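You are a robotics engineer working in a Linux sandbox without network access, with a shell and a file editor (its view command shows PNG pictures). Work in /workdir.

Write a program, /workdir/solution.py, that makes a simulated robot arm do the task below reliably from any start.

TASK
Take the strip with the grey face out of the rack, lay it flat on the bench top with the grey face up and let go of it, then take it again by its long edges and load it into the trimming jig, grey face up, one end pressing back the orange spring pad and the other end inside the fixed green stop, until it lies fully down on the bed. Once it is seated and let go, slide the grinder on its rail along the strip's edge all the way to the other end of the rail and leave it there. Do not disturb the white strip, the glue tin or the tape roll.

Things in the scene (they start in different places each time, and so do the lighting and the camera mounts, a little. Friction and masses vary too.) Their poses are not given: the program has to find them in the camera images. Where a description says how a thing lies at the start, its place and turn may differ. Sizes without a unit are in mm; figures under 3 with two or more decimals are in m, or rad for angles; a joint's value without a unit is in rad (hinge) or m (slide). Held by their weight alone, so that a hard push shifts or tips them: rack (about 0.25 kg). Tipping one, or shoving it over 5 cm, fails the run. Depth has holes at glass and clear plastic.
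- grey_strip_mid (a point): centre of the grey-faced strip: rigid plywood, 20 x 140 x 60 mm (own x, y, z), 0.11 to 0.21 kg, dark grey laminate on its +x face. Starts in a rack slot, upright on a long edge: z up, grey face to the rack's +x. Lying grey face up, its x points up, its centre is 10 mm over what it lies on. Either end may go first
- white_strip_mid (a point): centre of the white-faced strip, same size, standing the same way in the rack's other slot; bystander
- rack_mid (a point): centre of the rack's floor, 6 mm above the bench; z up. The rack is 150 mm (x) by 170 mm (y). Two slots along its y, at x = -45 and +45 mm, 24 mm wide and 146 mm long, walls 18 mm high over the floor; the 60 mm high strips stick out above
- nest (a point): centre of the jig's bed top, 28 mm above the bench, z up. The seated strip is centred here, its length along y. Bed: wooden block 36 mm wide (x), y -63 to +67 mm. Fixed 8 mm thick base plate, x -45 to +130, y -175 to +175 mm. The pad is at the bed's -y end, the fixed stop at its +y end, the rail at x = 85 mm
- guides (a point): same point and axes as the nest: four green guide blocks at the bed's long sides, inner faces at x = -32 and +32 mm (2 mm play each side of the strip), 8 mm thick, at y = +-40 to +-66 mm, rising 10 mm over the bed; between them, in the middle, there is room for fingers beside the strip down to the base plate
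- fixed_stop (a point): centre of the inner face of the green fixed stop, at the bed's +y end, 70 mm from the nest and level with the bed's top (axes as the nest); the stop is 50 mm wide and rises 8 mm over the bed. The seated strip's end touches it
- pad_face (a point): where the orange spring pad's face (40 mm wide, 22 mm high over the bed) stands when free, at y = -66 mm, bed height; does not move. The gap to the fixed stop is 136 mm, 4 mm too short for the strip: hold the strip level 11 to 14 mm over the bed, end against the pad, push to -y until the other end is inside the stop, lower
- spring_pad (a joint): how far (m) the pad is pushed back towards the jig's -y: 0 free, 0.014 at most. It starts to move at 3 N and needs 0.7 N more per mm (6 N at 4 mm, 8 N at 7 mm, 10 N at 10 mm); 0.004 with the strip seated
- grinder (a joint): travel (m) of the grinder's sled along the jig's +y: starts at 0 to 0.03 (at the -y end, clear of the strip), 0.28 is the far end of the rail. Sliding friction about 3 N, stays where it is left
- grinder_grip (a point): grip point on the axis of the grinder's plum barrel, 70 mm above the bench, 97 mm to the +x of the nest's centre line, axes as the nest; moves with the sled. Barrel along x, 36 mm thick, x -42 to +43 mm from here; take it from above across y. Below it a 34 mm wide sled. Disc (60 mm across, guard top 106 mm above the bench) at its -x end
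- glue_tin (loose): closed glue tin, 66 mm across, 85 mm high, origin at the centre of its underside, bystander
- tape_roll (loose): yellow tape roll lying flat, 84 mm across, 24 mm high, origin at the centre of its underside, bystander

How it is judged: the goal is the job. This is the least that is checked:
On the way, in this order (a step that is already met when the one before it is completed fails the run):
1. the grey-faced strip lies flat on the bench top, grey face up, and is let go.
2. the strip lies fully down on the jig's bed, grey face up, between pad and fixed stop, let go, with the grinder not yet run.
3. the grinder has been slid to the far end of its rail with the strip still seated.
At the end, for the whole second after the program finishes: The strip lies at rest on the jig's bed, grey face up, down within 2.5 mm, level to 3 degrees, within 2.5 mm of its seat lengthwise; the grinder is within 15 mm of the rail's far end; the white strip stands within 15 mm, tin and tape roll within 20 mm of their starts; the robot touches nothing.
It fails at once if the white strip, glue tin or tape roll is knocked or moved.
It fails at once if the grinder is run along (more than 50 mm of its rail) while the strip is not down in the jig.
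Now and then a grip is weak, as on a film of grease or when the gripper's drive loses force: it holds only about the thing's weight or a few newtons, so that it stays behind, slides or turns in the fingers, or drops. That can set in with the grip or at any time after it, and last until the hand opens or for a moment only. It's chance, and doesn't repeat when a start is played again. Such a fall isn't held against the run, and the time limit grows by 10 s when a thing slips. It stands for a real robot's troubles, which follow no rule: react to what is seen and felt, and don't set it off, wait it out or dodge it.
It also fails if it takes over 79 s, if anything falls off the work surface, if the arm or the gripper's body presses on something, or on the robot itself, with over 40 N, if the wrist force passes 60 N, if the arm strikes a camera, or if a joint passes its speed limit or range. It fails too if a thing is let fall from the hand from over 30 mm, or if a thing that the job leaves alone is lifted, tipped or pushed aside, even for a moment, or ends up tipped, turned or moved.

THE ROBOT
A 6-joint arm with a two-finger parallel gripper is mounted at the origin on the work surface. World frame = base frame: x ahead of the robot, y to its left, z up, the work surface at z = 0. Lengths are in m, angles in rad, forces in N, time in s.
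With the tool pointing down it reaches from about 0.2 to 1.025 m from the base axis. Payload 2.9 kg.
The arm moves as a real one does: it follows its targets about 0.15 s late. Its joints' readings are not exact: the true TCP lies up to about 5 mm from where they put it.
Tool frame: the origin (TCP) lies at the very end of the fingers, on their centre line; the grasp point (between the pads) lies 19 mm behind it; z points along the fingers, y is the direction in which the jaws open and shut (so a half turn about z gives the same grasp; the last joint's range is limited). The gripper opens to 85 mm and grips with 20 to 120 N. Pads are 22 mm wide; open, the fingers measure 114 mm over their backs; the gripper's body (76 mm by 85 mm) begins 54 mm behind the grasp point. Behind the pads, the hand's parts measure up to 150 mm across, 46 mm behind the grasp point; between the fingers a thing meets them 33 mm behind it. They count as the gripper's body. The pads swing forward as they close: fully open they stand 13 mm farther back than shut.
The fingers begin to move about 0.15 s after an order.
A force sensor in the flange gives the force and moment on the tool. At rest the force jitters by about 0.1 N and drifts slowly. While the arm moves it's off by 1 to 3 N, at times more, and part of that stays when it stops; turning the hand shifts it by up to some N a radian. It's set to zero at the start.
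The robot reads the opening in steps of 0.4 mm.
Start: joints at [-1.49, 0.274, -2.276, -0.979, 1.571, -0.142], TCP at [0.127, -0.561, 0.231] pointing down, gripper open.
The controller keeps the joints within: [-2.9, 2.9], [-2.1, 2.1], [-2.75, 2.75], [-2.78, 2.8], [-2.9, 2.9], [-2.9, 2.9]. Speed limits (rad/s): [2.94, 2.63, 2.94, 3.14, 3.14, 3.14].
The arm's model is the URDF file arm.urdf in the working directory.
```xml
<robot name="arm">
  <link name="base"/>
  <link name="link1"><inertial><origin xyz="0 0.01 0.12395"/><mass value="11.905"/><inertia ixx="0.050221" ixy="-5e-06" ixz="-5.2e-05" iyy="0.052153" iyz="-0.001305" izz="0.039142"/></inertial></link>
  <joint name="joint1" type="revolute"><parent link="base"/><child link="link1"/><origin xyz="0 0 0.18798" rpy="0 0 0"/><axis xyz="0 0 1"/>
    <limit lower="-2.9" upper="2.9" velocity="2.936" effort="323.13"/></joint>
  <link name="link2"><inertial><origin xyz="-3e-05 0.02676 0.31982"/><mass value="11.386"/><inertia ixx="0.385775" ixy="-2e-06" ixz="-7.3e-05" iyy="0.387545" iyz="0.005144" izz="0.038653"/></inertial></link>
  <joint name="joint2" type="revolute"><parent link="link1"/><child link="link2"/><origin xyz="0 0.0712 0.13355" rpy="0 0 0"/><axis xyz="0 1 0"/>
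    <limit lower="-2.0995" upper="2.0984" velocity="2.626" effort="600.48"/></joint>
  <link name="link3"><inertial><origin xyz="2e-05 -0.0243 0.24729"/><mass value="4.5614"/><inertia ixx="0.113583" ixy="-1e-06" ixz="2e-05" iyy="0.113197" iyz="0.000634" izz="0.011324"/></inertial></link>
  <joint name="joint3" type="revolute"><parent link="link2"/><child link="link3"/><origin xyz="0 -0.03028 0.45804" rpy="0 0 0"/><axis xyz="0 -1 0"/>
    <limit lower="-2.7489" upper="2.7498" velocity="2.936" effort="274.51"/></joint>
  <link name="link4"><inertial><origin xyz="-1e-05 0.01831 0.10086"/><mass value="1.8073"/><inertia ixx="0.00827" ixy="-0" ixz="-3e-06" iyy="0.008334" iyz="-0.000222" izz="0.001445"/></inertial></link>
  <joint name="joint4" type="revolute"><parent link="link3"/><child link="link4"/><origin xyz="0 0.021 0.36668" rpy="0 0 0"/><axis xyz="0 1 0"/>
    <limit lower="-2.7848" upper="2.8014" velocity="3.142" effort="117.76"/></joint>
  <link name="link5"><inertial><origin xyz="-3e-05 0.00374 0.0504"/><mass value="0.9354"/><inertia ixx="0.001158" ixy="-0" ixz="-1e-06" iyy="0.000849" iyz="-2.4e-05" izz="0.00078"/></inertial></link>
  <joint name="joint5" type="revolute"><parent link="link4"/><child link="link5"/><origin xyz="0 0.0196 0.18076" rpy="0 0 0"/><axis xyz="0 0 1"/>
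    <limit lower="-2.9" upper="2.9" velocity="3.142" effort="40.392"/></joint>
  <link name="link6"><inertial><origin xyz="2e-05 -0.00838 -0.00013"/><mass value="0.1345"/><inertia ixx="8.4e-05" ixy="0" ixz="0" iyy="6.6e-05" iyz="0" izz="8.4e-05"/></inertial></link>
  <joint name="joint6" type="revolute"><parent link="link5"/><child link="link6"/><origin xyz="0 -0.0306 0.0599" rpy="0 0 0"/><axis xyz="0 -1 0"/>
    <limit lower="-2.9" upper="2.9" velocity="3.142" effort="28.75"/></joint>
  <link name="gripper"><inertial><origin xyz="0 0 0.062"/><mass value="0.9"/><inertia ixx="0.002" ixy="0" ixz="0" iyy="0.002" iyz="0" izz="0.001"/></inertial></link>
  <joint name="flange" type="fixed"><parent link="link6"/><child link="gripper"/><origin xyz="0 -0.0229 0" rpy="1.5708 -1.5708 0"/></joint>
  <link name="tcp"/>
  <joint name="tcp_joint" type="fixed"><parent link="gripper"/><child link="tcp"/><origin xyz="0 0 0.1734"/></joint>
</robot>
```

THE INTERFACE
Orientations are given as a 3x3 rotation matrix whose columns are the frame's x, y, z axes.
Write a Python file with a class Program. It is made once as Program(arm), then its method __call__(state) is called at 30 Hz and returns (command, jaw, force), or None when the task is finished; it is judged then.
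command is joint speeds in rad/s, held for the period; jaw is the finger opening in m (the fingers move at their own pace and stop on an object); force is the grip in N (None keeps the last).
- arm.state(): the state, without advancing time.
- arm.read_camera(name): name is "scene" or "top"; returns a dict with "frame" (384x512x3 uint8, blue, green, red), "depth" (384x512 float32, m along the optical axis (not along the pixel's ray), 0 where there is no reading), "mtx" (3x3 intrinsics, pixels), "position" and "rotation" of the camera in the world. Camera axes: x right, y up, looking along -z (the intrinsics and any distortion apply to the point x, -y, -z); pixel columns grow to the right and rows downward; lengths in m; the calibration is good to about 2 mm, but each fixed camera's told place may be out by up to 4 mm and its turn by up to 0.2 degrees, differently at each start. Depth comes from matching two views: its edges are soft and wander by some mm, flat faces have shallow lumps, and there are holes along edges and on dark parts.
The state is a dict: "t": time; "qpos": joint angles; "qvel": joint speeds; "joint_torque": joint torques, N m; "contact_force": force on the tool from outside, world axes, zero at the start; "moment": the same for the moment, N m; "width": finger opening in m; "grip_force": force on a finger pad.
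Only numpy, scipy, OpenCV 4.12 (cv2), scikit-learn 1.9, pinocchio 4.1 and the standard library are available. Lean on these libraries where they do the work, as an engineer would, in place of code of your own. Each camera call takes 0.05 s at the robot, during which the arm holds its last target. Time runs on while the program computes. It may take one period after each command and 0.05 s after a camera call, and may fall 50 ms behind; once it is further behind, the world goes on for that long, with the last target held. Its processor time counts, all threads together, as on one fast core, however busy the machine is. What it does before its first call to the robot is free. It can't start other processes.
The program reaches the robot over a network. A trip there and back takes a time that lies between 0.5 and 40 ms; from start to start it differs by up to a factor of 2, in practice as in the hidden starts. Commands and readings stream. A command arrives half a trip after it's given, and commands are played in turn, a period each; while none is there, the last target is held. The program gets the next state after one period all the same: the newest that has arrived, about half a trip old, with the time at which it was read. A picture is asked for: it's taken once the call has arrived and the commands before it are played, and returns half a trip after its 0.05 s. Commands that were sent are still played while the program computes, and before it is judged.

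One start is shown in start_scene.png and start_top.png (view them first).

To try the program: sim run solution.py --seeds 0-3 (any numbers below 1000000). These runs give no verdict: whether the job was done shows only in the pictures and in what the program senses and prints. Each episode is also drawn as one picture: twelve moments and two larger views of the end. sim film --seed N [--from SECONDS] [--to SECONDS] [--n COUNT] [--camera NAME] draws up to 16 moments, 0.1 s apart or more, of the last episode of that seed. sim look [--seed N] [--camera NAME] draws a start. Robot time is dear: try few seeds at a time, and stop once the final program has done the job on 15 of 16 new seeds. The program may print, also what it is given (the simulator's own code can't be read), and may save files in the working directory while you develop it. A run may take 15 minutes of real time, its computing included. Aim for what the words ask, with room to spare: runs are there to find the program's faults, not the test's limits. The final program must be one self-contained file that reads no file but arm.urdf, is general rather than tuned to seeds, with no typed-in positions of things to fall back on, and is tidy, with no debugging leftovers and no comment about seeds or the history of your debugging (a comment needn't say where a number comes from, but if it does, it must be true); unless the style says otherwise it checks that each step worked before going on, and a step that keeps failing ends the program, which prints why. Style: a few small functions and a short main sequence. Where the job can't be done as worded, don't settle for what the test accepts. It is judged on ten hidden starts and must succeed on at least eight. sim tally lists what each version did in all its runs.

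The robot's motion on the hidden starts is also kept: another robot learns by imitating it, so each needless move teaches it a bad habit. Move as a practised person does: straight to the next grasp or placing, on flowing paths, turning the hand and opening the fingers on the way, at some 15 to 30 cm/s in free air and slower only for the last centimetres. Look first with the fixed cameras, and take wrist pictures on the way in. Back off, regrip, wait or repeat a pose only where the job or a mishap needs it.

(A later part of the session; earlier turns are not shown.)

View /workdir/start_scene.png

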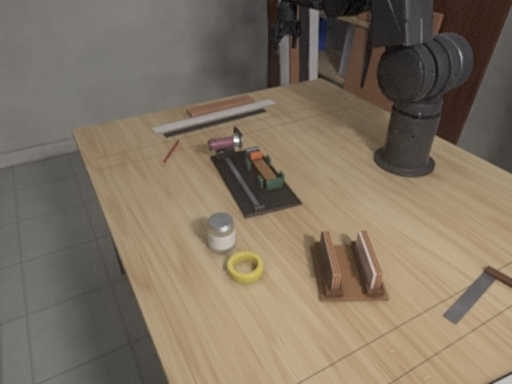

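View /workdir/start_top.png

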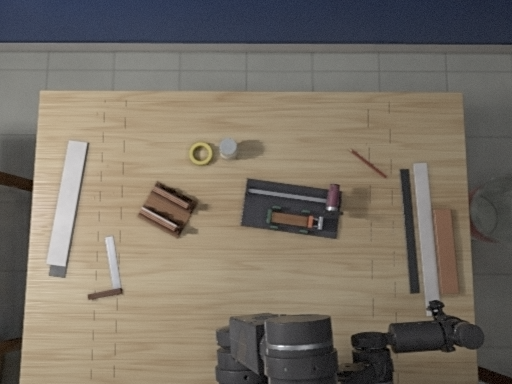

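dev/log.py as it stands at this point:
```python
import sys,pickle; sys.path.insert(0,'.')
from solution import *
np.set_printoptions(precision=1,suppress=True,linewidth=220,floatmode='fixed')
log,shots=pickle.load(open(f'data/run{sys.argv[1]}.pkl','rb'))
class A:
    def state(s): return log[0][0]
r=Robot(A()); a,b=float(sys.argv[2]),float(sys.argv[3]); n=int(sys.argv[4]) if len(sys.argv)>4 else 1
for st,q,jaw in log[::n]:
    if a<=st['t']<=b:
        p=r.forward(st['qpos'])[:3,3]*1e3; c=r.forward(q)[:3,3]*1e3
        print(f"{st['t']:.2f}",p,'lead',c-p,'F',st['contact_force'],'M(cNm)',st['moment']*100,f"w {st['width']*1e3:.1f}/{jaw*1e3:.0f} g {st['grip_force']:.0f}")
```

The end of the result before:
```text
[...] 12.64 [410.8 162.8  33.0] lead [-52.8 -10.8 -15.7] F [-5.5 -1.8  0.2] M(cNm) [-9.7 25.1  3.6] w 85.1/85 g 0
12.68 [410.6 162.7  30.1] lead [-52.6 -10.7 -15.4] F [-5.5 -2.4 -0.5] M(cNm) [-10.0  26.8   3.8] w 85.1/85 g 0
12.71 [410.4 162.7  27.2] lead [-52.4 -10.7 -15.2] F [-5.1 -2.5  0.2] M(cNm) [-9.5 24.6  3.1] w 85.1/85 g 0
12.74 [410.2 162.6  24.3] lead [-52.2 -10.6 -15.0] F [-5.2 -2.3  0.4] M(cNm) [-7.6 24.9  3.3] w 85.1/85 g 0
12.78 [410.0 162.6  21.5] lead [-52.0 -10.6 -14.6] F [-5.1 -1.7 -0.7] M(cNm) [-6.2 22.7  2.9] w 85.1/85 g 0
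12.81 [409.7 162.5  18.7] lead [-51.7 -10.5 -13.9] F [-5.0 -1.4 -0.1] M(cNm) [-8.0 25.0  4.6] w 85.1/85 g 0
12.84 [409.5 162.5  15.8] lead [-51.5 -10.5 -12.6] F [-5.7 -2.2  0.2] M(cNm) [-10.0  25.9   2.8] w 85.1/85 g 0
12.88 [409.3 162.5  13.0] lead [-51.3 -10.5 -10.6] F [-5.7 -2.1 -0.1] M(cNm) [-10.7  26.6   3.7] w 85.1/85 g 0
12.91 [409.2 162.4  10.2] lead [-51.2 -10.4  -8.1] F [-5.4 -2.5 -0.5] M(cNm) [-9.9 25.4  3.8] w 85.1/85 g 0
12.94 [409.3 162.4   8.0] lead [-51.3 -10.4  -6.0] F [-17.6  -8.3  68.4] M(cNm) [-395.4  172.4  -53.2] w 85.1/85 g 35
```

```bash
cd /workdir; cat > dev/j.py <<'E'
import sys,pickle,numpy as np,cv2
log,shots=pickle.load(open(f'data/run{sys.argv[1]}.pkl','rb'))
t=np.array([l[0]['t'] for l in log]);q=np.array([l[0]['qpos'] for l in log]);c=np.array([l[1] for l in log])
a,b=float(sys.argv[2]),float(sys.argv[3]);m=(t>a)&(t<b)
im=np.full((1200,1800,3),255,'u1')
for j in range(6):
    best=min(np.arange(.1,.3,.005),key=lambda d:np.abs(np.interp(t-d,t,c[:,j])-q[:,j])[m].mean())
    e=q[:,j]-np.interp(t-best,t,c[:,j]);v=np.gradient(c[:,j])*30;print(j,best)
    y0=100+200*j;cv2.line(im,(0,y0),(1800,y0),(0,0,0));
    for s in (-1,1): cv2.line(im,(0,y0+s*30),(1800,y0+s*30),(200,200,200))
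    for y,col in ((e*15000,(0,0,255)),(np.tanh(v*5)*80,(255,0,0))):
        cv2.polylines(im,[np.c_[(t[m]-a)/(b-a)*1800,y0-np.clip(y[m],-98,98)].astype('i')],0,col)
for s in range(int(a)+1,int(b)+1): cv2.putText(im,str(s),(int((s-a)/(b-a)*1800),15),0,.5,(0,0,0))
cv2.imwrite('pics/j.png',im)
E
python dev/j.py 0 0 11; time (for i in $(seq 100 159); do sim look --seed $i --camera top >/dev/null; done)
python - <<'E'
import cv2,numpy as np
ims=[cv2.imread(f'/workdir/pics/look_{i}.png') for i in range(100,160)];print(ims[0].shape)
ims=[cv2.resize(i,(512,384))[110:290,100:400] for i in ims]
cv2.imwrite('/workdir/pics/many.png',np.vstack([np.hstack(ims[i:i+6]) for i in range(0,60,6)]))
E
```

View /workdir/pics/j.png

View /workdir/pics/many.png

```text
0 0.18500000000000008
1 0.2050000000000001
2 0.2050000000000001
3 0.18500000000000008
4 0.19000000000000009
5 0.19000000000000009

real	1m19.786s
user	0m1.415s
sys	0m0.432s
[ WARN:0@0.005] global loadsave.cpp:275 findDecoder imread_('/workdir/pics/look_100.png'): can't open/read file: check file path/integrity
[ WARN:0@0.005] global loadsave.cpp:275 findDecoder imread_('/workdir/pics/look_101.png'): can't open/read file: check file path/integrity
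[ WARN:0@0.005] global loadsave.cpp:275 findDecoder imread_('/workdir/pics/look_102.png'): can't open/read file: check file path/integrity
[ WARN:0@0.005] global loadsave.cpp:275 findDecoder imread_('/workdir/pics/look_103.png'): can't open/read file: check file path/integrity
[ WARN:0@0.005] global loadsave.cpp:275 findDecoder imread_('/workdir/pics/look_104.png'): can't open/read file: check file path/integrity
[ WARN:0@0.005] global loadsave.cpp:275 findDecoder imread_('/workdir/pics/look_105.png'): can't open/read file: check file path/integrity
[ WARN:0@0.005] global loadsave.cpp:275 findDecoder imread_('/workdir/pics/look_106.png'): can't open/read file: check file path/integrity
[ WARN:0@0.005] global loadsave.cpp:275 findDecoder imread_('/workdir/pics/look_107.png'): can't open/read file: check file path/integrity
[ WARN:0@0.005] global loadsave.cpp:275 findDecoder imread_('/workdir/pics/look_108.png'): can't open/read file: check file path/integrity
[ WARN:0@0.005] global loadsave.cpp:275 findDecoder imread_('/workdir/pics/look_109.png'): can't open/read file: check file path/integrity
[ WARN:0@0.005] global loadsave.cpp:275 findDecoder imread_('/workdir/pics/look_110.png'): can't open/read file: check file path/integrity
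[ WARN:0@0.005] global loadsave.cpp:275 findDecoder imread_('/workdir/pics/look_111.png'): can't open/read file: check file path/integrity
[ WARN:0@0.005] global loadsave.cpp:275 findDecoder imread_('/workdir/pics/look_112.png'): can't open/read file: check file path/integrity
[ WARN:0@0.005] global loadsave.cpp:275 findDecoder imread_('/workdir/pics/look_113.png'): can't open/read file: check file path/integrity
[ WARN:0@0.005] global loadsave.cpp:275 findDecoder imread_('/workdir/pics/look_114.png'): can't open/read file: check file path/integrity
[ WARN:0@0.005] global loadsave.cpp:275 findDecoder imread_('/workdir/pics/look_115.png'): can't open/read file: check file path/integrity
[ WARN:0@0.005] global loadsave.cpp:275 findDecoder imread_('/workdir/pics/look_116.png'): can't open/read file: check file path/integrity
[ WARN:0@0.005] global loadsave.cpp:275 findDecoder imread_('/workdir/pics/look_117.png'): can't open/read file: check file path/integrity
[ WARN:0@0.005] global loadsave.cpp:275 findDecoder imread_('/workdir/pics/look_118.png'): can't open/read file: check file path/integrity
[ WARN:0@0.005] global loadsave.cpp:275 findDecoder imread_('/workdir/pics/look_119.png'): can't open/read file: check file path/integrity
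[ WARN:0@0.005] global loadsave.cpp:275 findDecoder imread_('/workdir/pics/look_120.png'): can't open/read file: check file path/integrity
[ WARN:0@0.005] global loadsave.cpp:275 findDecoder imread_('/workdir/pics/look_121.png'): can't open/read file: check file path/integrity
[ WARN:0@0.005] global loadsave.cpp:275 findDecoder imread_('/workdir/pics/look_122.png'): can't open/read file: check file path/integrity
[ WARN:0@0.005] global loadsave.cpp:275 findDecoder imread_('/workdir/pics/look_123.png'): can't open/read file: check file path/integrity
[ WARN:0@0.005] global loadsave.cpp:275 findDecoder imread_('/workdir/pics/look_124.png'): can't open/read file: check file path/integrity
[ WARN:0@0.005] global loadsave.cpp:275 findDecoder imread_('/workdir/pics/look_125.png'): can't open/read file: check file path/integrity
[ WARN:0@0.006] global loadsave.cpp:275 findDecoder imread_('/workdir/pics/look_126.png'): can't open/read file: check file path/integrity
[ WARN:0@0.006] global loadsave.cpp:275 findDecoder imread_('/workdir/pics/look_127.png'): can't open/read file: check file path/integrity
[ WARN:0@0.006] global loadsave.cpp:275 findDecoder imread_('/workdir/pics/look_128.png'): can't open/read file: check file path/integrity
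[ WARN:0@0.006] global loadsave.cpp:275 findDecoder imread_('/workdir/pics/look_129.png'): can't open/read file: check file path/integrity
[ WARN:0@0.006] global loadsave.cpp:275 findDecoder imread_('/workdir/pics/look_130.png'): can't open/read file: check file path/integrity
[ WARN:0@0.006] global loadsave.cpp:275 findDecoder imread_('/workdir/pics/look_131.png'): can't open/read file: check file path/integrity
[ WARN:0@0.006] global loadsave.cpp:275 findDecoder imread_('/workdir/pics/look_132.png'): can't open/read file: check file path/integrity
[ WARN:0@0.006] global loadsave.cpp:275 findDecoder imread_('/workdir/pics/look_133.png'): can't open/read file: check file path/integrity
[ WARN:0@0.006] global loadsave.cpp:275 findDecoder imread_('/workdir/pics/look_134.png'): can't open/read file: check file path/integrity
[ WARN:0@0.006] global loadsave.cpp:275 findDecoder imread_('/workdir/pics/look_135.png'): can't open/read file: check file path/integrity
[ WARN:0@0.006] global loadsave.cpp:275 findDecoder imread_('/workdir/pics/look_136.png'): can't open/read file: check file path/integrity
[ WARN:0@0.006] global loadsave.cpp:275 findDecoder imread_('/workdir/pics/look_137.png'): can't open/read file: check file path/integrity
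[ WARN:0@0.006] global loadsave.cpp:275 findDecoder imread_('/workdir/pics/look_138.png'): can't open/read file: check file path/integrity
[ WARN:0@0.006] global loadsave.cpp:275 findDecoder imread_('/workdir/pics/look_139.png'): can't open/read file: check file path/integrity
[ WARN:0@0.006] global loadsave.cpp:275 findDecoder imread_('/workdir/pics/look_140.png'): can't open/read file: check file path/integrity
[ WARN:0@0.006] global loadsave.cpp:275 findDecoder imread_('/workdir/pics/look_141.png'): can't open/read file: check file path/integrity
[ WARN:0@0.006] global loadsave.cpp:275 findDecoder imread_('/workdir/pics/look_142.png'): can't open/read file: check file path/integrity
[ WARN:0@0.006] global loadsave.cpp:275 findDecoder imread_('/workdir/pics/look_143.png'): can't open/read file: check file path/integrity
[ WARN:0@0.006] global loadsave.cpp:275 findDecoder imread_('/workdir/pics/look_144.png'): can't open/read file: check file path/integrity
[ WARN:0@0.006] global loadsave.cpp:275 findDecoder imread_('/workdir/pics/look_145.png'): can't open/read file: check file path/integrity
[ WARN:0@0.006] global loadsave.cpp:275 findDecoder imread_('/workdir/pics/look_146.png'): can't open/read file: check file path/integrity
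[ WARN:0@0.006] global loadsave.cpp:275 findDecoder imread_('/workdir/pics/look_147.png'): can't open/read file: check file path/integrity
[ WARN:0@0.006] global loadsave.cpp:275 findDecoder imread_('/workdir/pics/look_148.png'): can't open/read file: check file path/integrity
[ WARN:0@0.006] global loadsave.cpp:275 findDecoder imread_('/workdir/pics/look_149.png'): can't open/read file: check file path/integrity
[ WARN:0@0.006] global loadsave.cpp:275 findDecoder imread_('/workdir/pics/look_150.png'): can't open/read file: check file path/integrity
[ WARN:0@0.006] global loadsave.cpp:275 findDecoder imread_('/workdir/pics/look_151.png'): can't open/read file: check file path/integrity
[ WARN:0@0.006] global loadsave.cpp:275 findDecoder imread_('/workdir/pics/look_152.png'): can't open/read file: check file path/integrity
[ WARN:0@0.006] global loadsave.cpp:275 findDecoder imread_('/workdir/pics/look_153.png'): can't open/read file: check file path/integrity
[ WARN:0@0.006] global loadsave.cpp:275 findDecoder imread_('/workdir/pics/look_154.png'): can't open/read file: check file path/integrity
[ WARN:0@0.006] global loadsave.cpp:275 findDecoder imread_('/workdir/pics/look_155.png'): can't open/read file: check file path/integrity
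[ WARN:0@0.006] global loadsave.cpp:275 findDecoder imread_('/workdir/pics/look_156.png'): can't open/read file: check file path/integrity
[ WARN:0@0.006] global loadsave.cpp:275 findDecoder imread_('/workdir/pics/look_157.png'): can't open/read file: check file path/integrity
[ WARN:0@0.006] global loadsave.cpp:275 findDecoder imread_('/workdir/pics/look_158.png'): can't open/read file: check file path/integrity
[ WARN:0@0.006] global loadsave.cpp:275 findDecoder imread_('/workdir/pics/look_159.png'): can't open/read file: check file path/integrity
Traceback (most recent call last):
  File "<stdin>", line 2, in <module>
AttributeError: 'NoneType' object has no attribute 'shape'
```

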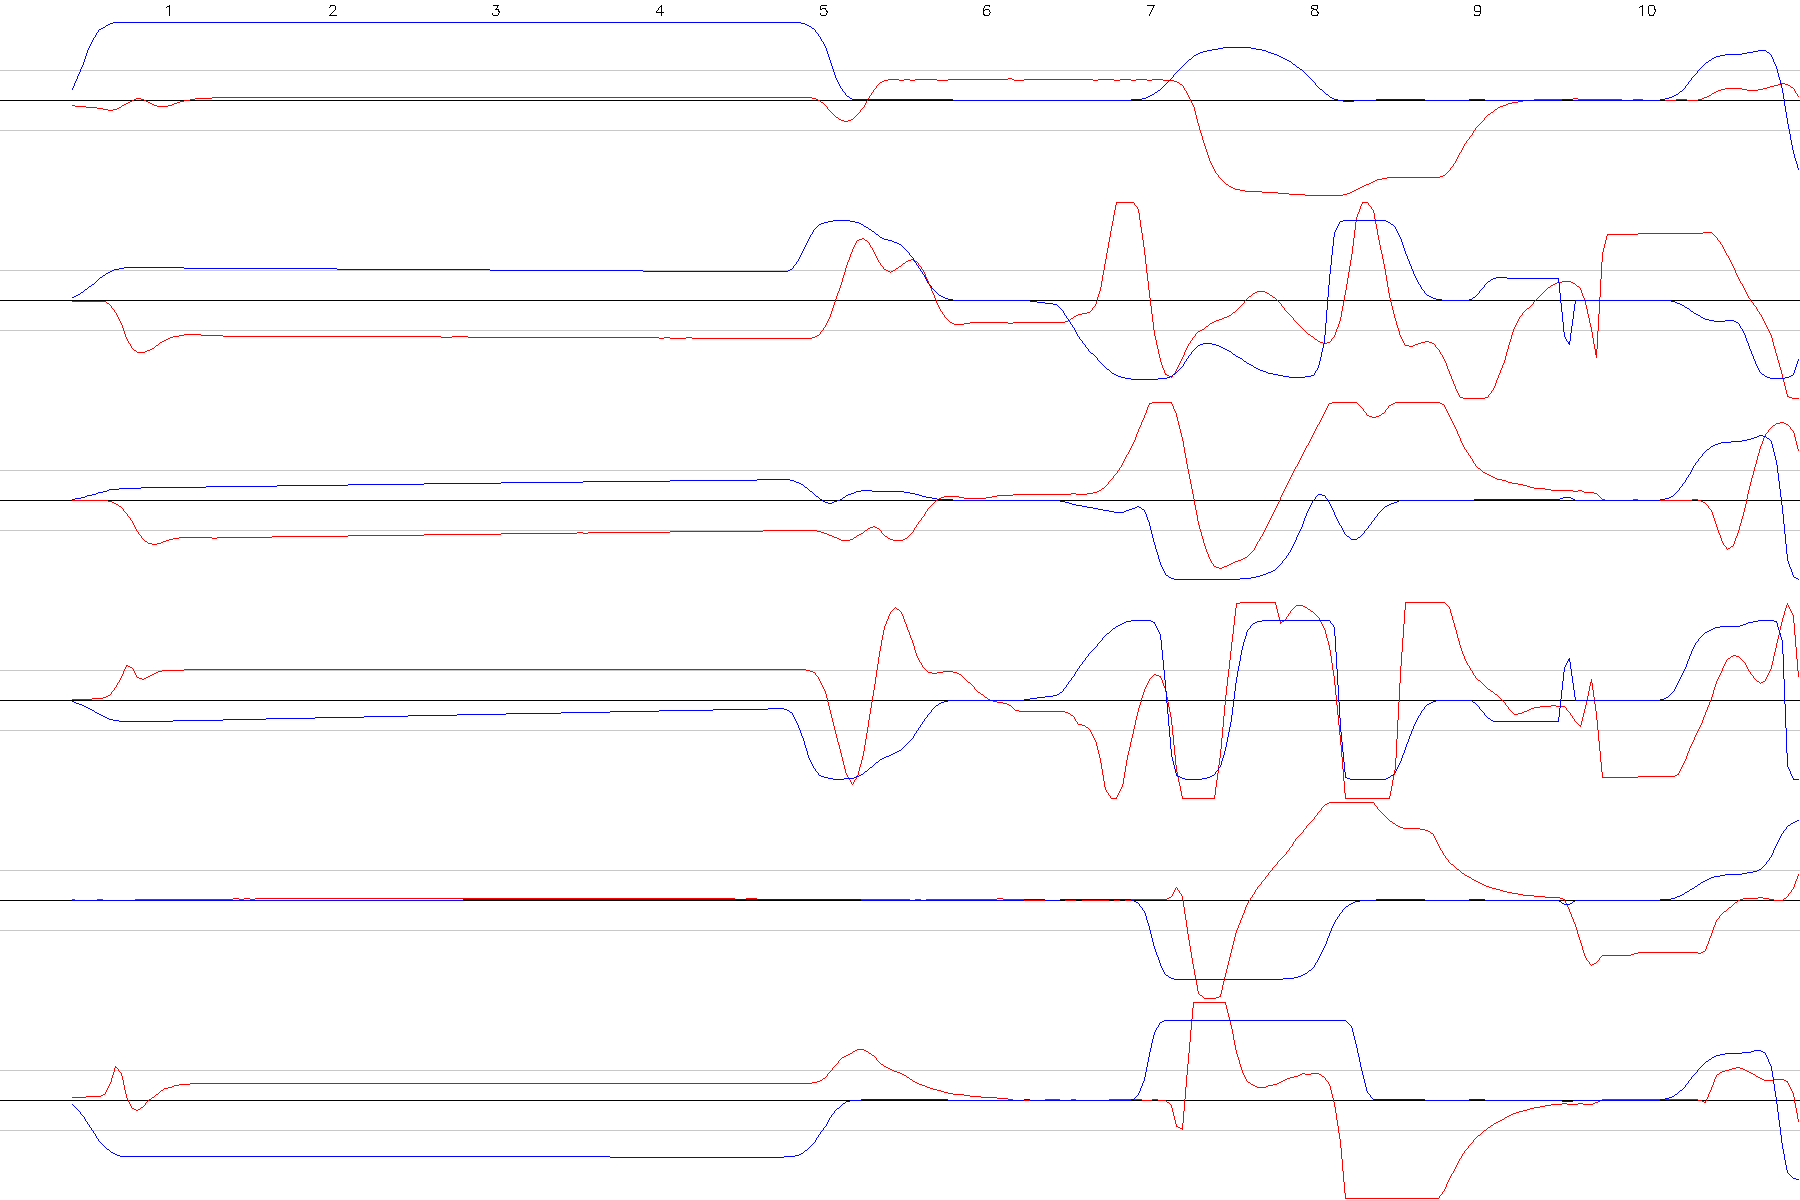

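```text
The path /workdir/pics/many.png does not exist. Please provide a valid path.
```

```bash
cd /workdir; ls pics | head -20; cat > dev/jj.py <<'E'
import sys,pickle,numpy as np
np.set_printoptions(precision=1,suppress=True,linewidth=220,floatmode='fixed',formatter={'float':lambda x:f'{x:7.1f}'})
log,shots=pickle.load(open(f'data/run{sys.argv[1]}.pkl','rb'))
a,b=float(sys.argv[2]),float(sys.argv[3])
for p,l in zip(log,log[1:]):
    if a<l[0]['t']<b: print(f"{l[0]['t']:.2f}",'cmd',(l[1]-p[1])*3e4,'v',l[0]['qvel']*1e3,'lead',(l[1]-l[0]['qpos'])*1e3,l[0]['joint_torque'][1:4])
E
python dev/jj.py 0 5.6 10.0
```

```text
all_scene.png
all_top.png
depth.png
film_13_0.png
fit.png
j.png
look_1.png
look_10.png
look_11.png
look_12.png
look_13.png
look_14.png
look_15.png
look_16.png
look_17.png
look_18.png
look_19.png
look_2.png
look_20.png
look_21.png
5.61 cmd [    0.0   106.6    15.0   -91.6    -0.0     0.0] v [    0.8   189.6    37.3  -200.1     0.8    -4.7] lead [   -1.3    30.3     5.7   -28.1    -0.0    -1.1] [  -31.1    31.1   -13.0]
5.64 cmd [    0.0    78.9    11.4   -67.5    -0.0     0.0] v [    0.0   169.7    39.0  -179.7     0.3    -3.7] lead [   -1.3    26.9     4.8   -24.0     0.0    -0.9] [  -24.9    29.9   -12.8]
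5.67 cmd [    0.0    53.0     7.8   -45.3    -0.0     0.0] v [   -0.1   156.5    36.4  -158.6     0.3    -3.6] lead [   -1.3    23.3     3.8   -19.9    -0.0    -0.8] [  -22.4    28.8   -12.7]
5.71 cmd [    0.0    31.4     4.6   -26.7    -0.0     0.0] v [   -0.8   143.6    30.4  -137.3    -0.2    -3.0] lead [   -1.3    19.3     2.9   -15.8    -0.0    -0.7] [  -23.3    28.0   -12.6]
5.74 cmd [    0.0    15.4     2.3   -13.1    -0.0     0.0] v [   -0.3   128.1    25.3  -113.2     0.2    -3.7] lead [   -1.3    15.3     2.0   -12.1    -0.0    -0.6] [  -26.4    27.5   -12.5]
5.78 cmd [    0.0     5.6     0.8    -4.8     0.0     0.0] v [   -0.2   110.5    20.0   -91.7    -0.6    -2.6] lead [   -1.3    11.5     1.3    -8.8    -0.0    -0.5] [  -30.4    27.4   -12.5]
5.81 cmd [    0.0     1.1     0.2    -1.0     0.0    -0.0] v [    0.8    90.6    14.0   -69.7    -0.6    -1.6] lead [   -1.3     8.2     0.7    -6.2    -0.0    -0.5] [  -33.8    27.5   -12.5]
5.84 cmd [    0.0     0.0     0.0     0.0     0.0     0.0] v [    0.1    67.3     8.5   -50.7    -0.6    -1.4] lead [   -1.3     5.6     0.4    -4.2    -0.0    -0.4] [  -35.5    27.8   -12.6]
5.88 cmd [    0.0     0.0     0.0     0.0     0.0     0.0] v [   -0.3    48.2     4.8   -36.1     0.8    -1.2] lead [   -1.3     3.7     0.1    -2.7    -0.0    -0.4] [  -35.0    28.2   -12.7]
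5.91 cmd [    0.0     0.0     0.0     0.0     0.0     0.0] v [    0.9    27.7     2.3   -24.9    -0.9    -1.2] lead [   -1.3     2.5     0.0    -1.7    -0.0    -0.3] [  -32.4    28.6   -12.7]
5.94 cmd [    0.0     0.0     0.0     0.0     0.0     0.0] v [    0.2    13.1     0.7   -17.6    -0.0    -0.9] lead [   -1.3     1.8    -0.0    -1.1    -0.0    -0.3] [  -28.3    28.9   -12.7]
5.97 cmd [    0.0     0.0     0.0     0.0     0.0     0.0] v [   -0.5     2.9     2.2   -10.7     0.4    -1.6] lead [   -1.3     1.5    -0.1    -0.6    -0.0    -0.2] [  -23.8    29.0   -12.7]
6.01 cmd [    0.0     0.0     0.0     0.0     0.0     0.0] v [    0.1     0.1     1.0    -9.8    -0.4    -1.4] lead [   -1.3     1.5    -0.1    -0.3    -0.0    -0.2] [  -21.1    29.0   -12.7]
6.04 cmd [    0.0     0.0     0.0     0.0     0.0     0.0] v [    0.5     0.0     1.9    -5.4    -0.5    -0.6] lead [   -1.3     1.5    -0.2    -0.1    -0.0    -0.2] [  -20.3    28.9   -12.7]
6.08 cmd [    0.0     0.0     0.0     0.0     0.0     0.0] v [   -1.0     0.5     2.6    -3.7    -0.2    -0.2] lead [   -1.3     1.5    -0.2     0.1    -0.0    -0.1] [  -19.3    28.7   -12.7]
6.11 cmd [    0.0     0.0     0.0     0.0     0.0     0.0] v [    4.1    -2.1    -2.7    -3.7   -32.0     0.6] lead [   -1.4     1.5    -0.3     0.2    -0.1    -0.1] [  -18.1    28.7   -12.7]
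6.14 cmd [    0.0     0.0     0.0     0.0     0.0     0.0] v [    1.7     0.1     1.9    -1.9    -7.5    -1.1] lead [   -1.3     1.5    -0.3     0.2    -0.0    -0.1] [  -16.9    28.8   -12.6]
6.17 cmd [    0.0     0.0     0.0     0.0     0.0     0.0] v [    1.0     4.5     7.8   -10.4   -19.8    -2.3] lead [   -1.4     1.5    -0.3     0.3    -0.1    -0.1] [  -15.6    29.0   -12.3]
6.21 cmd [    0.0     0.0     0.0     0.0     0.0     0.0] v [    4.3     2.0    -2.4    -6.7    -2.9    -0.6] lead [   -1.3     1.5    -0.3     0.7    -0.0     0.0] [  -14.2    29.1   -11.7]
6.24 cmd [    0.0     0.0     0.0     0.0     0.0     0.0] v [    0.1    -0.2    -0.9    -0.2     0.1     0.3] lead [   -1.3     1.5    -0.4     0.8    -0.0     0.0] [  -12.9    29.1   -12.0]
6.28 cmd [    0.0     0.0     0.0     0.0     0.0     0.0] v [    0.5    -0.1     0.5     1.6     0.7    -0.5] lead [   -1.3     1.5    -0.3     0.7     0.0     0.0] [  -11.5    29.2   -12.0]
6.31 cmd [    0.0    -1.4    -0.2     1.2     0.0     0.0] v [   -0.2    -0.5    -0.7    -1.1     0.3    -0.3] lead [   -1.3     1.5    -0.4     0.8     0.0     0.0] [  -10.1    29.3   -12.0]
6.46 cmd [   -0.0    -6.7    -1.0     5.7     0.0    -0.0] v [    0.2    -0.1    -0.5    -1.5     0.7    -0.0] lead [   -1.3     1.2    -0.4     1.0     0.0    -0.0] [   -3.8    29.6   -12.0]
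6.49 cmd [   -0.0   -17.6    -2.6    15.0     0.0    -0.0] v [   -0.1    -0.5     0.1    -1.1     0.5    -0.6] lead [   -1.4     0.7    -0.5     1.5    -0.0     0.0] [   -2.5    29.7   -12.0]
6.53 cmd [   -0.0   -34.7    -5.1    29.6     0.0    -0.0] v [    0.2     4.6     1.9    -2.5    -0.2    -1.1] lead [   -1.3    -0.5    -0.7     2.5     0.0     0.0] [   -5.5    29.7   -11.9]
6.56 cmd [   -0.0   -57.5    -8.4    49.1     0.0    -0.0] v [   -1.2     5.7    -2.1   -17.3     0.5    -0.6] lead [   -1.3    -2.6    -1.0     4.4     0.0    -0.0] [   -9.8    29.6   -10.8]
6.59 cmd [   -0.0   -84.1   -12.1    72.0     0.0    -0.0] v [   -0.3     2.2    -0.7    -6.1     1.3    -0.3] lead [   -1.3    -5.6    -1.3     7.2    -0.0     0.0] [  -13.7    29.3    -9.8]
6.62 cmd [   -0.0  -112.1   -15.7    96.4     0.0    -0.0] v [    0.5    -0.8     1.6    -0.3    -0.0    -0.3] lead [   -1.4    -9.4    -1.9    10.5     0.0     0.0] [  -21.4    28.8    -9.1]
6.66 cmd [   -0.0  -138.7   -18.8   119.9     0.0    -0.0] v [   -0.5    -0.2    -0.8     1.6     0.1    -0.1] lead [   -1.3   -14.0    -2.5    14.5     0.0     0.0] [  -36.6    28.0    -7.5]
6.69 cmd [   -0.0  -163.9   -21.3   142.7     0.0    -0.0] v [    0.4    -0.8     0.3     1.0    -0.3    -0.1] lead [   -1.3   -19.5    -3.2    19.2     0.0     0.0] [  -58.6    26.7    -4.9]
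6.72 cmd [   -0.0  -191.7   -23.6   168.1     0.0    -0.0] v [    0.7     0.0    -0.2     0.6    -0.5     0.6] lead [   -1.3   -25.8    -4.0    24.8     0.0     0.0] [  -88.2    25.1    -1.3]
6.76 cmd [   -0.0  -226.0   -26.1   199.9     0.0    -0.0] v [    0.3    -0.4    -0.4     1.0    -0.1     1.0] lead [   -1.3   -33.4    -4.9    31.5     0.0     0.0] [ -124.5    23.0     3.5]
6.79 cmd [   -0.0  -269.7   -28.6   241.1     0.0    -0.0] v [    0.5   -28.0     1.5    74.8     1.6     0.4] lead [   -1.3   -41.9    -5.9    38.4    -0.0    -0.0] [ -148.5    20.6     4.4]
6.83 cmd [   -0.0  -323.7   -30.7   293.0     0.0    -0.0] v [    0.2   -67.4    -4.2   149.8     0.3    -0.1] lead [   -1.3   -51.1    -6.8    44.4     0.0    -0.0] [ -163.2    17.9     2.5]
6.86 cmd [   -0.0  -386.6   -31.5   355.2     0.0    -0.0] v [   -0.8  -116.6    -0.9   201.0    -0.3    -0.2] lead [   -1.3   -61.0    -7.8    50.3    -0.0    -0.0] [ -182.9    14.0     0.5]
6.89 cmd [   -0.0  -453.9   -29.7   424.3     0.0    -0.0] v [   -0.7  -177.1     0.8   224.2    -0.6     0.1] lead [   -1.3   -71.3    -8.8    57.3     0.0    -0.0] [ -196.3     9.2    -0.0]
6.92 cmd [   -0.0  -518.6   -24.1   494.4     0.0    -0.0] v [   -0.3  -244.9    -0.3   245.5     0.2    -0.1] lead [   -1.3   -81.6    -9.6    66.0    -0.0    -0.0] [ -202.9     3.7     0.3]
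6.96 cmd [    0.2  -572.4   -16.9   554.9    -2.2     4.0] v [    0.7  -313.1    -0.2   280.7    -0.4    -0.3] lead [   -1.3   -91.3   -10.2    75.8    -0.1     0.1] [ -205.7    -2.3     0.9]
6.99 cmd [    1.5  -605.3   -16.7   584.7   -13.9    25.1] v [    0.4  -377.8     1.0   322.2     0.3     0.4] lead [   -1.3  -100.0   -10.7    85.2    -0.5     1.0] [ -195.5    -6.4     1.0]
7.03 cmd [    4.8  -610.0   -35.8   561.7   -44.0    79.4] v [   -0.1  -428.8   -10.8   366.9    -1.6    -1.1] lead [   -1.1  -106.9   -11.8    92.5    -2.0     3.6] [ -188.3    -7.0     1.8]
7.06 cmd [   10.9  -585.8   -83.2   475.3   -97.8   176.3] v [   -0.5  -474.8   -19.9   424.0    -0.8     0.1] lead [   -0.8  -111.3   -14.0    95.1    -5.3     9.5] [ -185.4    -5.7     2.2]
7.09 cmd [   19.9  -537.8  -161.7   328.7  -176.2   316.9] v [    0.1  -519.3   -24.2   478.2    -0.2     0.4] lead [   -0.1  -112.6   -18.7    91.0   -11.1    20.1] [ -181.8    -4.4     1.9]
7.12 cmd [   32.0  -475.0  -266.1   139.3  -275.4   493.7] v [   -0.2  -556.4   -28.6   507.8    -0.1    -0.5] lead [    1.0  -110.5   -26.7    79.1   -20.3    36.5] [ -173.9    -4.5     1.1]
7.16 cmd [   46.8  -405.6  -384.5   -67.4  -387.8   692.4] v [   -0.4  -581.1   -37.5   499.2     0.2    -0.5] lead [    2.5  -105.0   -38.4    60.0   -33.3    59.6] [ -159.8    -7.3     0.0]
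7.19 cmd [   63.6  -335.0  -501.2  -264.8  -503.3   894.7] v [   -0.9  -589.0   -59.9   448.0   -25.3     1.3] lead [    4.7   -96.6   -53.5    35.3   -49.9    89.4] [ -140.0   -13.1    -1.3]
7.22 cmd [   81.4  -268.1  -601.0  -428.2  -610.9  1081.8] v [    0.1  -578.1  -103.8   348.3  -136.1   225.4] lead [    7.4   -86.0   -70.9     7.7   -67.6   122.1] [ -117.1   -21.3    -2.4]
7.26 cmd [   98.7  -209.9  -672.5  -539.3  -700.7  1238.2] v [    1.0  -549.3  -168.6   214.9  -236.2   434.0] lead [   10.7   -74.2   -88.9   -19.8   -84.7   152.0] [  -94.2   -30.3    -3.3]
7.29 cmd [  114.2  -165.0  -711.1  -590.3  -766.2  1354.7] v [   -0.2  -501.1  -255.8    59.7  -319.0   570.5] lead [   14.4   -62.1  -105.6   -44.1  -100.9   180.3] [  -74.1   -38.3    -3.9]
7.33 cmd [  126.6  -136.1  -719.1  -584.5  -805.4  1430.0] v [    3.2  -442.6  -354.0     2.3  -407.8   716.9] lead [   18.7   -50.9  -119.4   -63.9  -115.7   206.6] [  -58.5   -43.9    -9.4]
7.36 cmd [  135.8  -122.9  -704.2  -534.6  -821.8  1471.1] v [   27.0  -375.5  -460.6  -116.7  -503.7   884.3] lead [   22.7   -41.4  -129.3   -80.5  -127.9   228.8] [  -49.8   -45.1   -18.3]
7.39 cmd [  142.3  -120.7  -676.9  -459.3  -823.7  1492.7] v [   54.2  -305.3  -559.8  -320.5  -590.3  1039.9] lead [   26.0   -34.1  -134.8   -88.4  -137.1   246.4] [  -49.0   -41.2   -18.3]
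7.42 cmd [  147.4  -124.0  -646.6  -374.6  -819.4  1509.6] v [   78.7  -241.5  -638.8  -444.0  -660.8  1167.4] lead [   28.7   -29.2  -136.3   -87.9  -143.4   259.7] [  -54.3   -34.1   -15.8]
7.46 cmd [  151.5  -130.1  -616.5  -286.3  -812.5  1528.3] v [  100.0  -189.5  -689.3  -480.2  -714.9  1265.5] lead [   30.8   -26.4  -134.6   -81.9  -147.5   269.9] [  -64.4   -25.4   -14.1]
7.49 cmd [  154.7  -139.1  -586.3  -194.2  -802.8  1548.7] v [  117.9  -149.3  -711.3  -470.4  -751.4  1339.7] lead [   32.3   -25.4  -130.8   -72.4  -149.8   277.8] [  -77.1   -16.6   -13.4]
7.53 cmd [  156.7  -151.0  -556.0   -98.3  -790.3  1570.6] v [  129.6  -122.9  -711.0  -439.5  -775.0  1396.5] lead [   33.4   -26.0  -125.6   -60.5  -150.7   284.4] [  -90.3    -9.2   -13.2]
7.56 cmd [  157.8  -165.8  -525.3     1.4  -774.9  1594.0] v [  138.3  -111.8  -691.9  -389.9  -786.9  1440.1] lead [   34.2   -27.6  -119.7   -46.6  -150.4   290.1] [ -102.1    -4.0   -12.8]
7.59 cmd [  157.6  -183.3  -494.0   104.9  -756.6  1618.6] v [  145.9  -107.9  -661.0  -328.3  -793.4  1475.0] lead [   34.7   -30.1  -113.6   -31.1  -149.3   295.3] [ -111.4    -1.0   -12.4]
7.62 cmd [  156.4  -203.3  -462.0   211.8  -735.4  1644.4] v [  150.0  -114.4  -627.3  -254.1  -792.1  1505.8] lead [   34.9   -33.2  -107.5   -14.3  -147.4   300.3] [ -118.1     0.1   -12.0]
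7.66 cmd [  154.0  -225.5  -429.1   321.8  -711.2  1671.0] v [  154.5  -126.3  -591.2  -173.0  -786.7  1532.5] lead [   35.0   -36.7  -101.5     3.6  -144.7   305.1] [ -122.7     0.2   -11.5]
7.69 cmd [  150.5  -249.5  -395.0   434.4  -684.1  1698.1] v [  155.6  -141.9  -556.4   -83.6  -777.1  1559.8] lead [   34.9   -40.5   -95.5    22.4  -141.4   310.0] [ -125.8    -0.3   -11.0]
7.72 cmd [  145.8  -274.7  -359.7   548.7  -654.1  1725.5] v [  155.5  -158.7  -525.1     4.0  -763.1  1585.6] lead [   34.5   -44.7   -89.5    42.0  -137.5   314.9] [ -128.0    -0.8   -10.2]
7.76 cmd [  140.0  -300.5  -323.2   663.6  -621.2  1752.8] v [  156.4  -178.8  -492.7    -0.3  -744.8  1612.0] lead [   33.9   -49.1   -83.3    64.1  -133.1   319.9] [ -130.4    -0.5    -1.9]
7.79 cmd [  133.1  -325.9  -285.3   778.0  -585.7  1779.5] v [  155.7  -200.3  -460.0   114.4  -728.0  1638.6] lead [   33.2   -53.7   -77.0    88.7  -128.0   324.9] [ -131.8    -0.5     5.5]
7.83 cmd [  125.1  -350.0  -246.3   890.3  -547.6  1805.1] v [  152.9  -222.8  -426.3   304.0  -704.1  1664.9] lead [   32.2   -58.3   -70.4   111.3  -122.4   329.8] [ -132.6    -0.6     5.7]
7.86 cmd [  116.0  -371.8  -206.2   998.8  -507.2  1829.3] v [  149.8  -247.3  -394.6   449.3  -674.5  1691.8] lead [   31.0   -62.8   -63.5   131.9  -116.2   334.7] [ -133.7    -0.1     4.5]
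7.89 cmd [  105.9  -390.3  -165.6  1101.5  -464.6  1851.4] v [  145.4  -270.9  -363.1   558.7  -645.3  1719.5] lead [   29.6   -67.2   -56.4   151.8  -109.7   339.4] [ -134.8     0.8     4.2]
7.92 cmd [   94.9  -404.5  -124.8  1196.5  -420.1  1871.1] v [  139.4  -294.9  -327.1   663.2  -613.2  1744.8] lead [   28.0   -71.3   -49.1   171.4  -102.7   343.8] [ -135.5     1.9     4.6]
7.96 cmd [   82.9  -413.4   -84.3  1281.9  -374.1  1887.7] v [  132.5  -321.0  -289.8   768.5  -578.7  1770.5] lead [   26.3   -74.8   -41.6   190.3   -95.3   348.0] [ -135.4     3.0     5.0]
7.99 cmd [   69.8  -410.1   -45.6  1344.4  -325.5  1892.4] v [  125.0  -343.8  -250.7   879.1  -541.8  1795.2] lead [   24.3   -77.4   -34.1   207.6   -87.4   351.4] [ -134.2     4.0     5.4]
8.03 cmd [   55.3  -379.5   -12.2  1353.5  -272.8  1864.3] v [  115.4  -365.8  -211.1   984.4  -500.3  1818.2] lead [   22.1   -78.2   -26.9   221.7   -79.1   353.2] [ -132.0     4.9     5.6]
8.06 cmd [   40.0  -308.3    10.3  1278.6  -217.0  1783.3] v [  106.0  -384.1  -169.7  1080.6  -460.2  1837.3] lead [   19.7   -76.0   -20.2   229.9   -70.3   351.5] [ -128.1     5.6     5.7]
8.09 cmd [   25.2  -192.4    17.0  1104.3  -162.2  1639.6] v [   95.5  -399.1  -130.6  1166.4  -415.1  1852.5] lead [   17.2   -69.3   -14.6   229.2   -61.1   344.4] [ -121.3     6.2     5.5]
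8.12 cmd [   12.7   -36.6     6.4   834.8  -112.9  1436.2] v [   83.6  -402.0   -90.6  1225.6  -367.5  1854.1] lead [   14.7   -57.2   -10.7   217.1   -51.8   330.2] [ -108.8     6.2     4.9]
8.16 cmd [    3.7   147.2   -18.6   493.7   -73.0  1187.8] v [   69.3  -392.7   -55.5  1247.0  -319.5  1828.3] lead [   12.2   -39.0    -8.9   192.2   -42.7   308.1] [  -88.2     5.5     3.6]
8.19 cmd [   -1.5   343.8   -51.2   116.9   -43.9   917.6] v [   56.7  -358.4   -26.7  1203.4  -267.2  1767.5] lead [   10.0   -14.9    -9.3   155.0   -34.4   278.5] [  -58.6     3.6     1.7]
8.22 cmd [   -3.4   536.1   -82.5  -253.7   -24.6   652.3] v [   43.5  -295.4    -5.6  1091.4  -218.2  1661.0] lead [    8.3    13.9   -11.5   108.1   -27.1   242.8] [  -21.5     0.6    -0.6]
8.26 cmd [   -3.3   702.9  -104.3  -573.5   -12.9   417.1] v [   30.6  -196.4     0.5   903.8  -171.9  1509.9] lead [    6.9    45.6   -14.9    55.5   -21.0   203.6] [   19.2    -3.0    -2.9]
8.29 cmd [   -2.2   822.3  -111.1  -803.8    -6.2   230.9] v [   19.5   -64.6     0.7   654.3  -128.3  1319.4] lead [    6.0    77.5   -18.6     2.6   -16.2   163.9] [   58.4    -8.0    -5.0]
8.32 cmd [   -1.0   879.6  -103.0  -924.7    -2.5   103.3] v [   10.8    46.2   -21.4   371.9   -92.4  1105.1] lead [    5.5   106.8   -21.8   -45.4   -12.6   126.7] [  118.9   -11.7    -6.8]
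8.36 cmd [   -0.3   871.9   -84.6  -938.4    -0.8    32.2] v [    5.9   189.4   -43.8    62.6   -68.6   884.6] lead [    5.2   132.0   -23.6   -83.9   -10.0    94.5] [  181.7   -13.5    -7.4]
8.39 cmd [   -0.1   807.9   -62.2  -867.3    -0.1     5.0] v [    1.6   366.6   -73.0   -75.5   -54.6   673.1] lead [    5.1   149.8   -24.0  -112.4    -8.0    68.7] [  211.5   -15.0   -16.8]
8.43 cmd [    0.0   706.8   -41.4  -748.2     0.0     0.0] v [   -0.2   542.1   -86.4  -364.7   -28.6   485.6] lead [    5.1   158.2   -22.9  -130.2    -6.6    49.5] [  206.4   -13.1   -21.1]
8.46 cmd [    0.0   588.5   -25.2  -613.7     0.0     0.0] v [   -0.8   692.1   -95.6  -610.4   -17.4   336.3] lead [    5.1   157.2   -20.6  -134.1    -5.9    35.8] [  173.2   -10.1   -18.5]
8.49 cmd [    0.0   466.4   -14.0  -480.4     0.0     0.0] v [    0.2   795.5   -94.7  -722.0   -13.7   227.1] lead [    5.2   147.8   -17.8  -127.5    -5.4    26.5] [  121.1    -7.2   -15.2]
8.53 cmd [    0.0   350.4    -7.0  -357.5     0.0     0.0] v [   -0.2   839.3   -85.9  -734.7    -9.0   146.6] lead [    5.2   132.1   -15.0  -114.9    -5.0    20.3] [   61.0    -5.1   -13.3]
8.56 cmd [    0.0   249.2    -3.2  -252.4     0.0     0.0] v [   -0.4   826.7   -71.3  -695.1    -3.5    95.8] lead [    5.2   112.5   -12.5   -99.4    -4.8    16.3] [    2.7    -3.9   -12.4]
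8.59 cmd [    0.0   167.9    -1.3  -169.3     0.0     0.0] v [    0.0   765.2   -52.9  -626.3    -0.8    63.0] lead [    5.2    91.4   -10.5   -83.0    -4.8    13.7] [  -46.1    -3.7   -11.9]
8.62 cmd [    0.0   107.9    -0.5  -108.4     0.0     0.0] v [    0.1   667.4   -36.3  -542.4    -0.9    40.3] lead [    5.2    71.0    -9.0   -67.1    -4.8    12.0] [  -81.2    -4.4   -11.5]
8.66 cmd [    0.0    66.2    -0.2   -66.3     0.0     0.0] v [    0.2   550.2   -21.6  -449.8    -0.5    26.4] lead [    5.2    52.9    -8.0   -52.8    -4.7    10.9] [ -100.9    -5.6   -11.3]
8.69 cmd [    0.0    36.7    -0.0   -36.7     0.0     0.0] v [   -0.1   429.1   -11.0  -359.6    -1.5    16.2] lead [    5.2    37.8    -7.5   -40.5    -4.7    10.2] [ -106.3    -7.1   -11.1]
8.72 cmd [    0.0    16.4    -0.0   -16.4    -0.0     0.0] v [    0.1   311.9    -4.1  -282.9    -2.2    13.8] lead [    5.2    26.0    -7.2   -30.4    -4.7     9.7] [ -100.2    -9.2   -11.3]
8.76 cmd [   -0.0     5.1    -0.0    -5.1    -0.0    -0.0] v [   -0.2   211.3    -6.1  -220.1   -17.0    38.8] lead [    5.2    17.5    -7.1   -22.3    -4.4     8.8] [  -87.1   -12.2   -11.4]
8.79 cmd [   -0.0     0.8    -0.0    -0.8    -0.0    -0.0] v [    1.0   128.9   -12.0  -170.5   -22.1    43.6] lead [    5.2    11.9    -6.8   -15.8    -3.7     7.3] [  -69.9   -13.5   -11.2]
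8.82 cmd [    0.0     0.0     0.0     0.0     0.0     0.0] v [    9.2    67.4   -17.9  -119.4   -19.0    31.2] lead [    5.1     8.7    -6.3   -11.0    -3.0     6.0] [  -51.3   -13.6   -11.1]
8.86 cmd [    0.0     0.0     0.0     0.0     0.0     0.0] v [   13.5    25.5   -22.3   -84.4   -11.0    20.6] lead [    4.7     7.2    -5.6    -7.6    -2.5     5.2] [  -33.2   -13.0   -11.1]
8.89 cmd [    0.0     0.0     0.0     0.0     0.0     0.0] v [   17.4     1.3   -23.8   -55.6    -8.3    19.9] lead [    4.1     6.8    -4.8    -5.3    -2.2     4.6] [  -17.4   -12.1   -11.3]
8.93 cmd [    0.0     0.0     0.0     0.0     0.0     0.0] v [   18.8     1.0   -24.0   -37.6    -8.0    17.8] lead [    3.5     6.8    -4.1    -3.7    -1.9     3.9] [  -11.1   -11.3   -11.3]
8.96 cmd [    0.0     0.0     0.0     0.0     0.0     0.0] v [   17.5    -0.1   -20.2   -26.6    -6.2    15.7] lead [    2.9     6.8    -3.3    -2.6    -1.6     3.4] [   -5.8   -10.8   -11.4]
8.99 cmd [    0.0     0.0     0.0     0.0     0.0     0.0] v [   16.2     0.2   -16.2   -17.3    -6.6    12.4] lead [    2.3     6.8    -2.7    -2.0    -1.4     2.9] [    0.2   -10.5   -11.6]
9.03 cmd [    0.0     4.7    -0.0    -4.7     0.0     0.0] v [   15.1    -0.6   -12.7   -11.9    -5.4    10.1] lead [    1.8     6.9    -2.3    -1.6    -1.2     2.5] [    6.6   -10.5   -11.7]
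9.06 cmd [    0.0    18.8     0.0   -18.8     0.0     0.0] v [   12.0     1.4    -7.8   -11.3    -5.2     9.4] lead [    1.4     7.5    -1.9    -1.9    -1.1     2.2] [   12.1   -10.7   -11.7]
9.09 cmd [   -0.0    37.6     0.0   -37.6    -0.0    -0.0] v [    8.7    11.6    -6.1    -9.4    -4.9     7.7] lead [    1.0     8.5    -1.7    -2.8    -0.9     1.9] [   10.8   -11.0   -11.6]
9.12 cmd [   -0.0    51.8     0.1   -51.7    -0.0    -0.0] v [    8.0    19.5    -3.9    -6.9    -2.4     8.0] lead [    0.8     9.7    -1.5    -4.3    -0.8     1.6] [    9.4   -11.3   -11.7]
9.16 cmd [   -0.0    56.5     0.2   -56.3    -0.0    -0.0] v [    5.4    28.1    -3.4   -11.2    -2.8     5.6] lead [    0.5    10.8    -1.4    -5.9    -0.7     1.4] [    9.1   -11.6   -11.9]
9.19 cmd [   -0.0    56.5     0.3   -56.2    -0.0    -0.0] v [    4.3    35.9    -3.2   -20.1    -2.7     5.8] lead [    0.4    11.6    -1.3    -7.2    -0.6     1.2] [   10.2   -11.7   -12.0]
9.22 cmd [   -0.0    56.5     0.3   -56.1    -0.0    -0.0] v [    2.8    44.5    -3.3   -31.2    -1.9     4.2] lead [    0.2    12.2    -1.2    -8.3    -0.5     1.1] [   11.3   -11.8   -12.1]
9.26 cmd [   -0.0    56.4     0.4   -56.0    -0.0    -0.0] v [    2.7    52.0    -2.2   -40.3    -1.7     4.2] lead [    0.2    12.4    -1.1    -9.0    -0.4     0.9] [   11.2   -11.8   -12.0]
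9.29 cmd [   -0.0    56.4     0.5   -56.0    -0.0    -0.0] v [    1.5    59.7    -2.9   -46.7    -2.5     3.2] lead [    0.1    12.5    -1.0    -9.4    -0.4     0.8] [    9.8   -11.8   -11.9]
9.32 cmd [   -0.0    56.4     0.6   -55.9    -0.0    -0.0] v [    1.8    64.6    -2.6   -51.3    -1.5     2.1] lead [    0.0    12.3    -0.9    -9.6    -0.3     0.7] [    7.5   -11.9   -11.9]
9.36 cmd [   -0.0    56.4     0.6   -55.8    -0.0    -0.0] v [    1.0    68.5    -2.0   -51.0    -1.3     2.5] lead [    0.0    11.9    -0.8    -9.8    -0.3     0.6] [    5.1   -11.9   -11.9]
9.39 cmd [   -0.0    56.4     0.7   -55.7    -0.0    -0.0] v [    0.7    68.1    -2.5   -53.9    -0.6     3.2] lead [   -0.0    11.5    -0.7    -9.8    -0.3     0.5] [    3.0   -11.9   -11.9]
9.43 cmd [   -0.0    56.4     0.8   -55.6    -0.0    -0.0] v [    0.1    68.0    -1.0   -53.8    -0.5     2.7] lead [   -0.0    11.1    -0.6    -9.9    -0.2     0.4] [    1.4   -11.9   -11.9]
9.46 cmd [   -0.0    56.4     0.9   -55.5    -0.0    -0.0] v [    1.2    64.5    -1.3   -57.1    -0.7     0.8] lead [   -0.0    10.8    -0.6    -9.9    -0.2     0.4] [    0.4   -12.0   -11.9]
9.49 cmd [   -0.0    56.4     1.0   -55.5    -0.0    -0.0] v [    0.3    62.5    -0.7   -55.3    -0.4     1.8] lead [   -0.0    10.6    -0.5    -9.9    -0.2     0.3] [    0.0   -12.0   -11.9]
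9.53 cmd [   -0.0    56.4     1.0   -55.4    -0.0    -0.0] v [   -1.0    60.2    -1.1   -56.3    -0.2     1.3] lead [   -0.0    10.4    -0.5    -9.9    -0.1     0.3] [    0.1   -12.1   -11.9]
9.56 cmd [   -0.0    56.4     1.1   -55.3    -0.0    -0.0] v [   -0.5    56.9     2.0   -61.1   -10.4    -1.0] lead [   -0.0    10.3    -0.4    -9.8    -0.0     0.3] [    0.4   -12.1   -11.8]
9.59 cmd [    1.8  -254.1    13.6   227.0   -20.4    -8.2] v [    1.1    53.6    -1.2   -73.7   -29.4    -0.2] lead [    0.0     0.0     0.0     0.0     0.0     0.0] [    2.6   -12.1   -10.5]
9.62 cmd [    0.0     0.0     0.0     0.0     0.0     0.0] v [    2.3    48.1     0.2   -70.4   -31.6    -0.6] lead [   -0.0    -1.7     0.0     2.4     1.0     0.0] [    6.6   -12.1    -9.7]
9.66 cmd [    0.0     0.0     0.0     0.0     0.0     0.0] v [   -3.7    43.1    -9.1   -40.6   -41.6     0.2] lead [    0.0    -3.3    -0.1     4.6     2.1    -0.0] [   -7.5   -11.7    -7.9]
9.69 cmd [    0.0     0.0     0.0     0.0     0.0     0.0] v [   -2.7    12.9     1.8     0.5   -28.2     0.4] lead [    0.0    -4.3    -0.0     5.2     3.2     0.0] [  -25.0   -11.0    -7.9]
9.72 cmd [    0.0     0.0     0.0     0.0     0.0     0.0] v [   -1.0     1.0     1.4     0.3    -1.1    -0.5] lead [   -0.0    -4.4     0.0     5.2     3.7     0.0] [  -27.2   -10.6    -6.7]
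9.76 cmd [    0.0     0.0     0.0     0.0     0.0     0.0] v [   -1.4    -0.2     0.1    -0.7    -1.5     1.1] lead [    0.0    -4.4     0.0     5.2     3.7     0.0] [  -32.3   -10.4    -5.8]
9.79 cmd [    0.0     0.0     0.0     0.0     0.0     0.0] v [   -0.4    -0.4     0.3    -0.5     0.2     0.3] lead [   -0.0    -4.4     0.0     5.2     3.7    -0.0] [  -34.6   -10.3    -5.1]
9.82 cmd [    0.0     0.0     0.0     0.0     0.0     0.0] v [    0.5    -0.2    -0.1    -0.6    -0.5    -0.6] lead [   -0.0    -4.4     0.0     5.2     3.7    -0.0] [  -35.6   -10.2    -4.7]
9.86 cmd [    0.0     0.0     0.0     0.0     0.0     0.0] v [   -0.7    -0.1    -0.5    -0.4     1.0    -0.5] lead [   -0.0    -4.4     0.0     5.2     3.7    -0.0] [  -36.0   -10.2    -4.4]
9.89 cmd [    0.0     0.0     0.0     0.0     0.0     0.0] v [   -0.4    -0.6    -0.5     0.3     1.0     0.1] lead [   -0.0    -4.4     0.0     5.2     3.7    -0.0] [  -36.2   -10.1    -4.2]
9.93 cmd [    0.0     0.0     0.0     0.0     0.0     0.0] v [    0.8    -0.4    -0.5    -1.2    -0.3     0.9] lead [    0.0    -4.4     0.0     5.2     3.7    -0.0] [  -36.3   -10.1    -4.1]
9.96 cmd [    0.0     0.0     0.0     0.0     0.0     0.0] v [    0.5     0.8     0.8    -0.1    -0.6    -0.0] lead [    0.0    -4.4     0.0     5.2     3.7    -0.0] [  -36.3   -10.1    -4.0]
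9.99 cmd [    0.0     0.0     0.0     0.0     0.0     0.0] v [    4.6    -0.2    10.4    11.4    -2.8    -0.6] lead [   -0.0    -4.4    -0.0     5.2     3.6    -0.0] [  -36.3   -10.1    -3.9]
```

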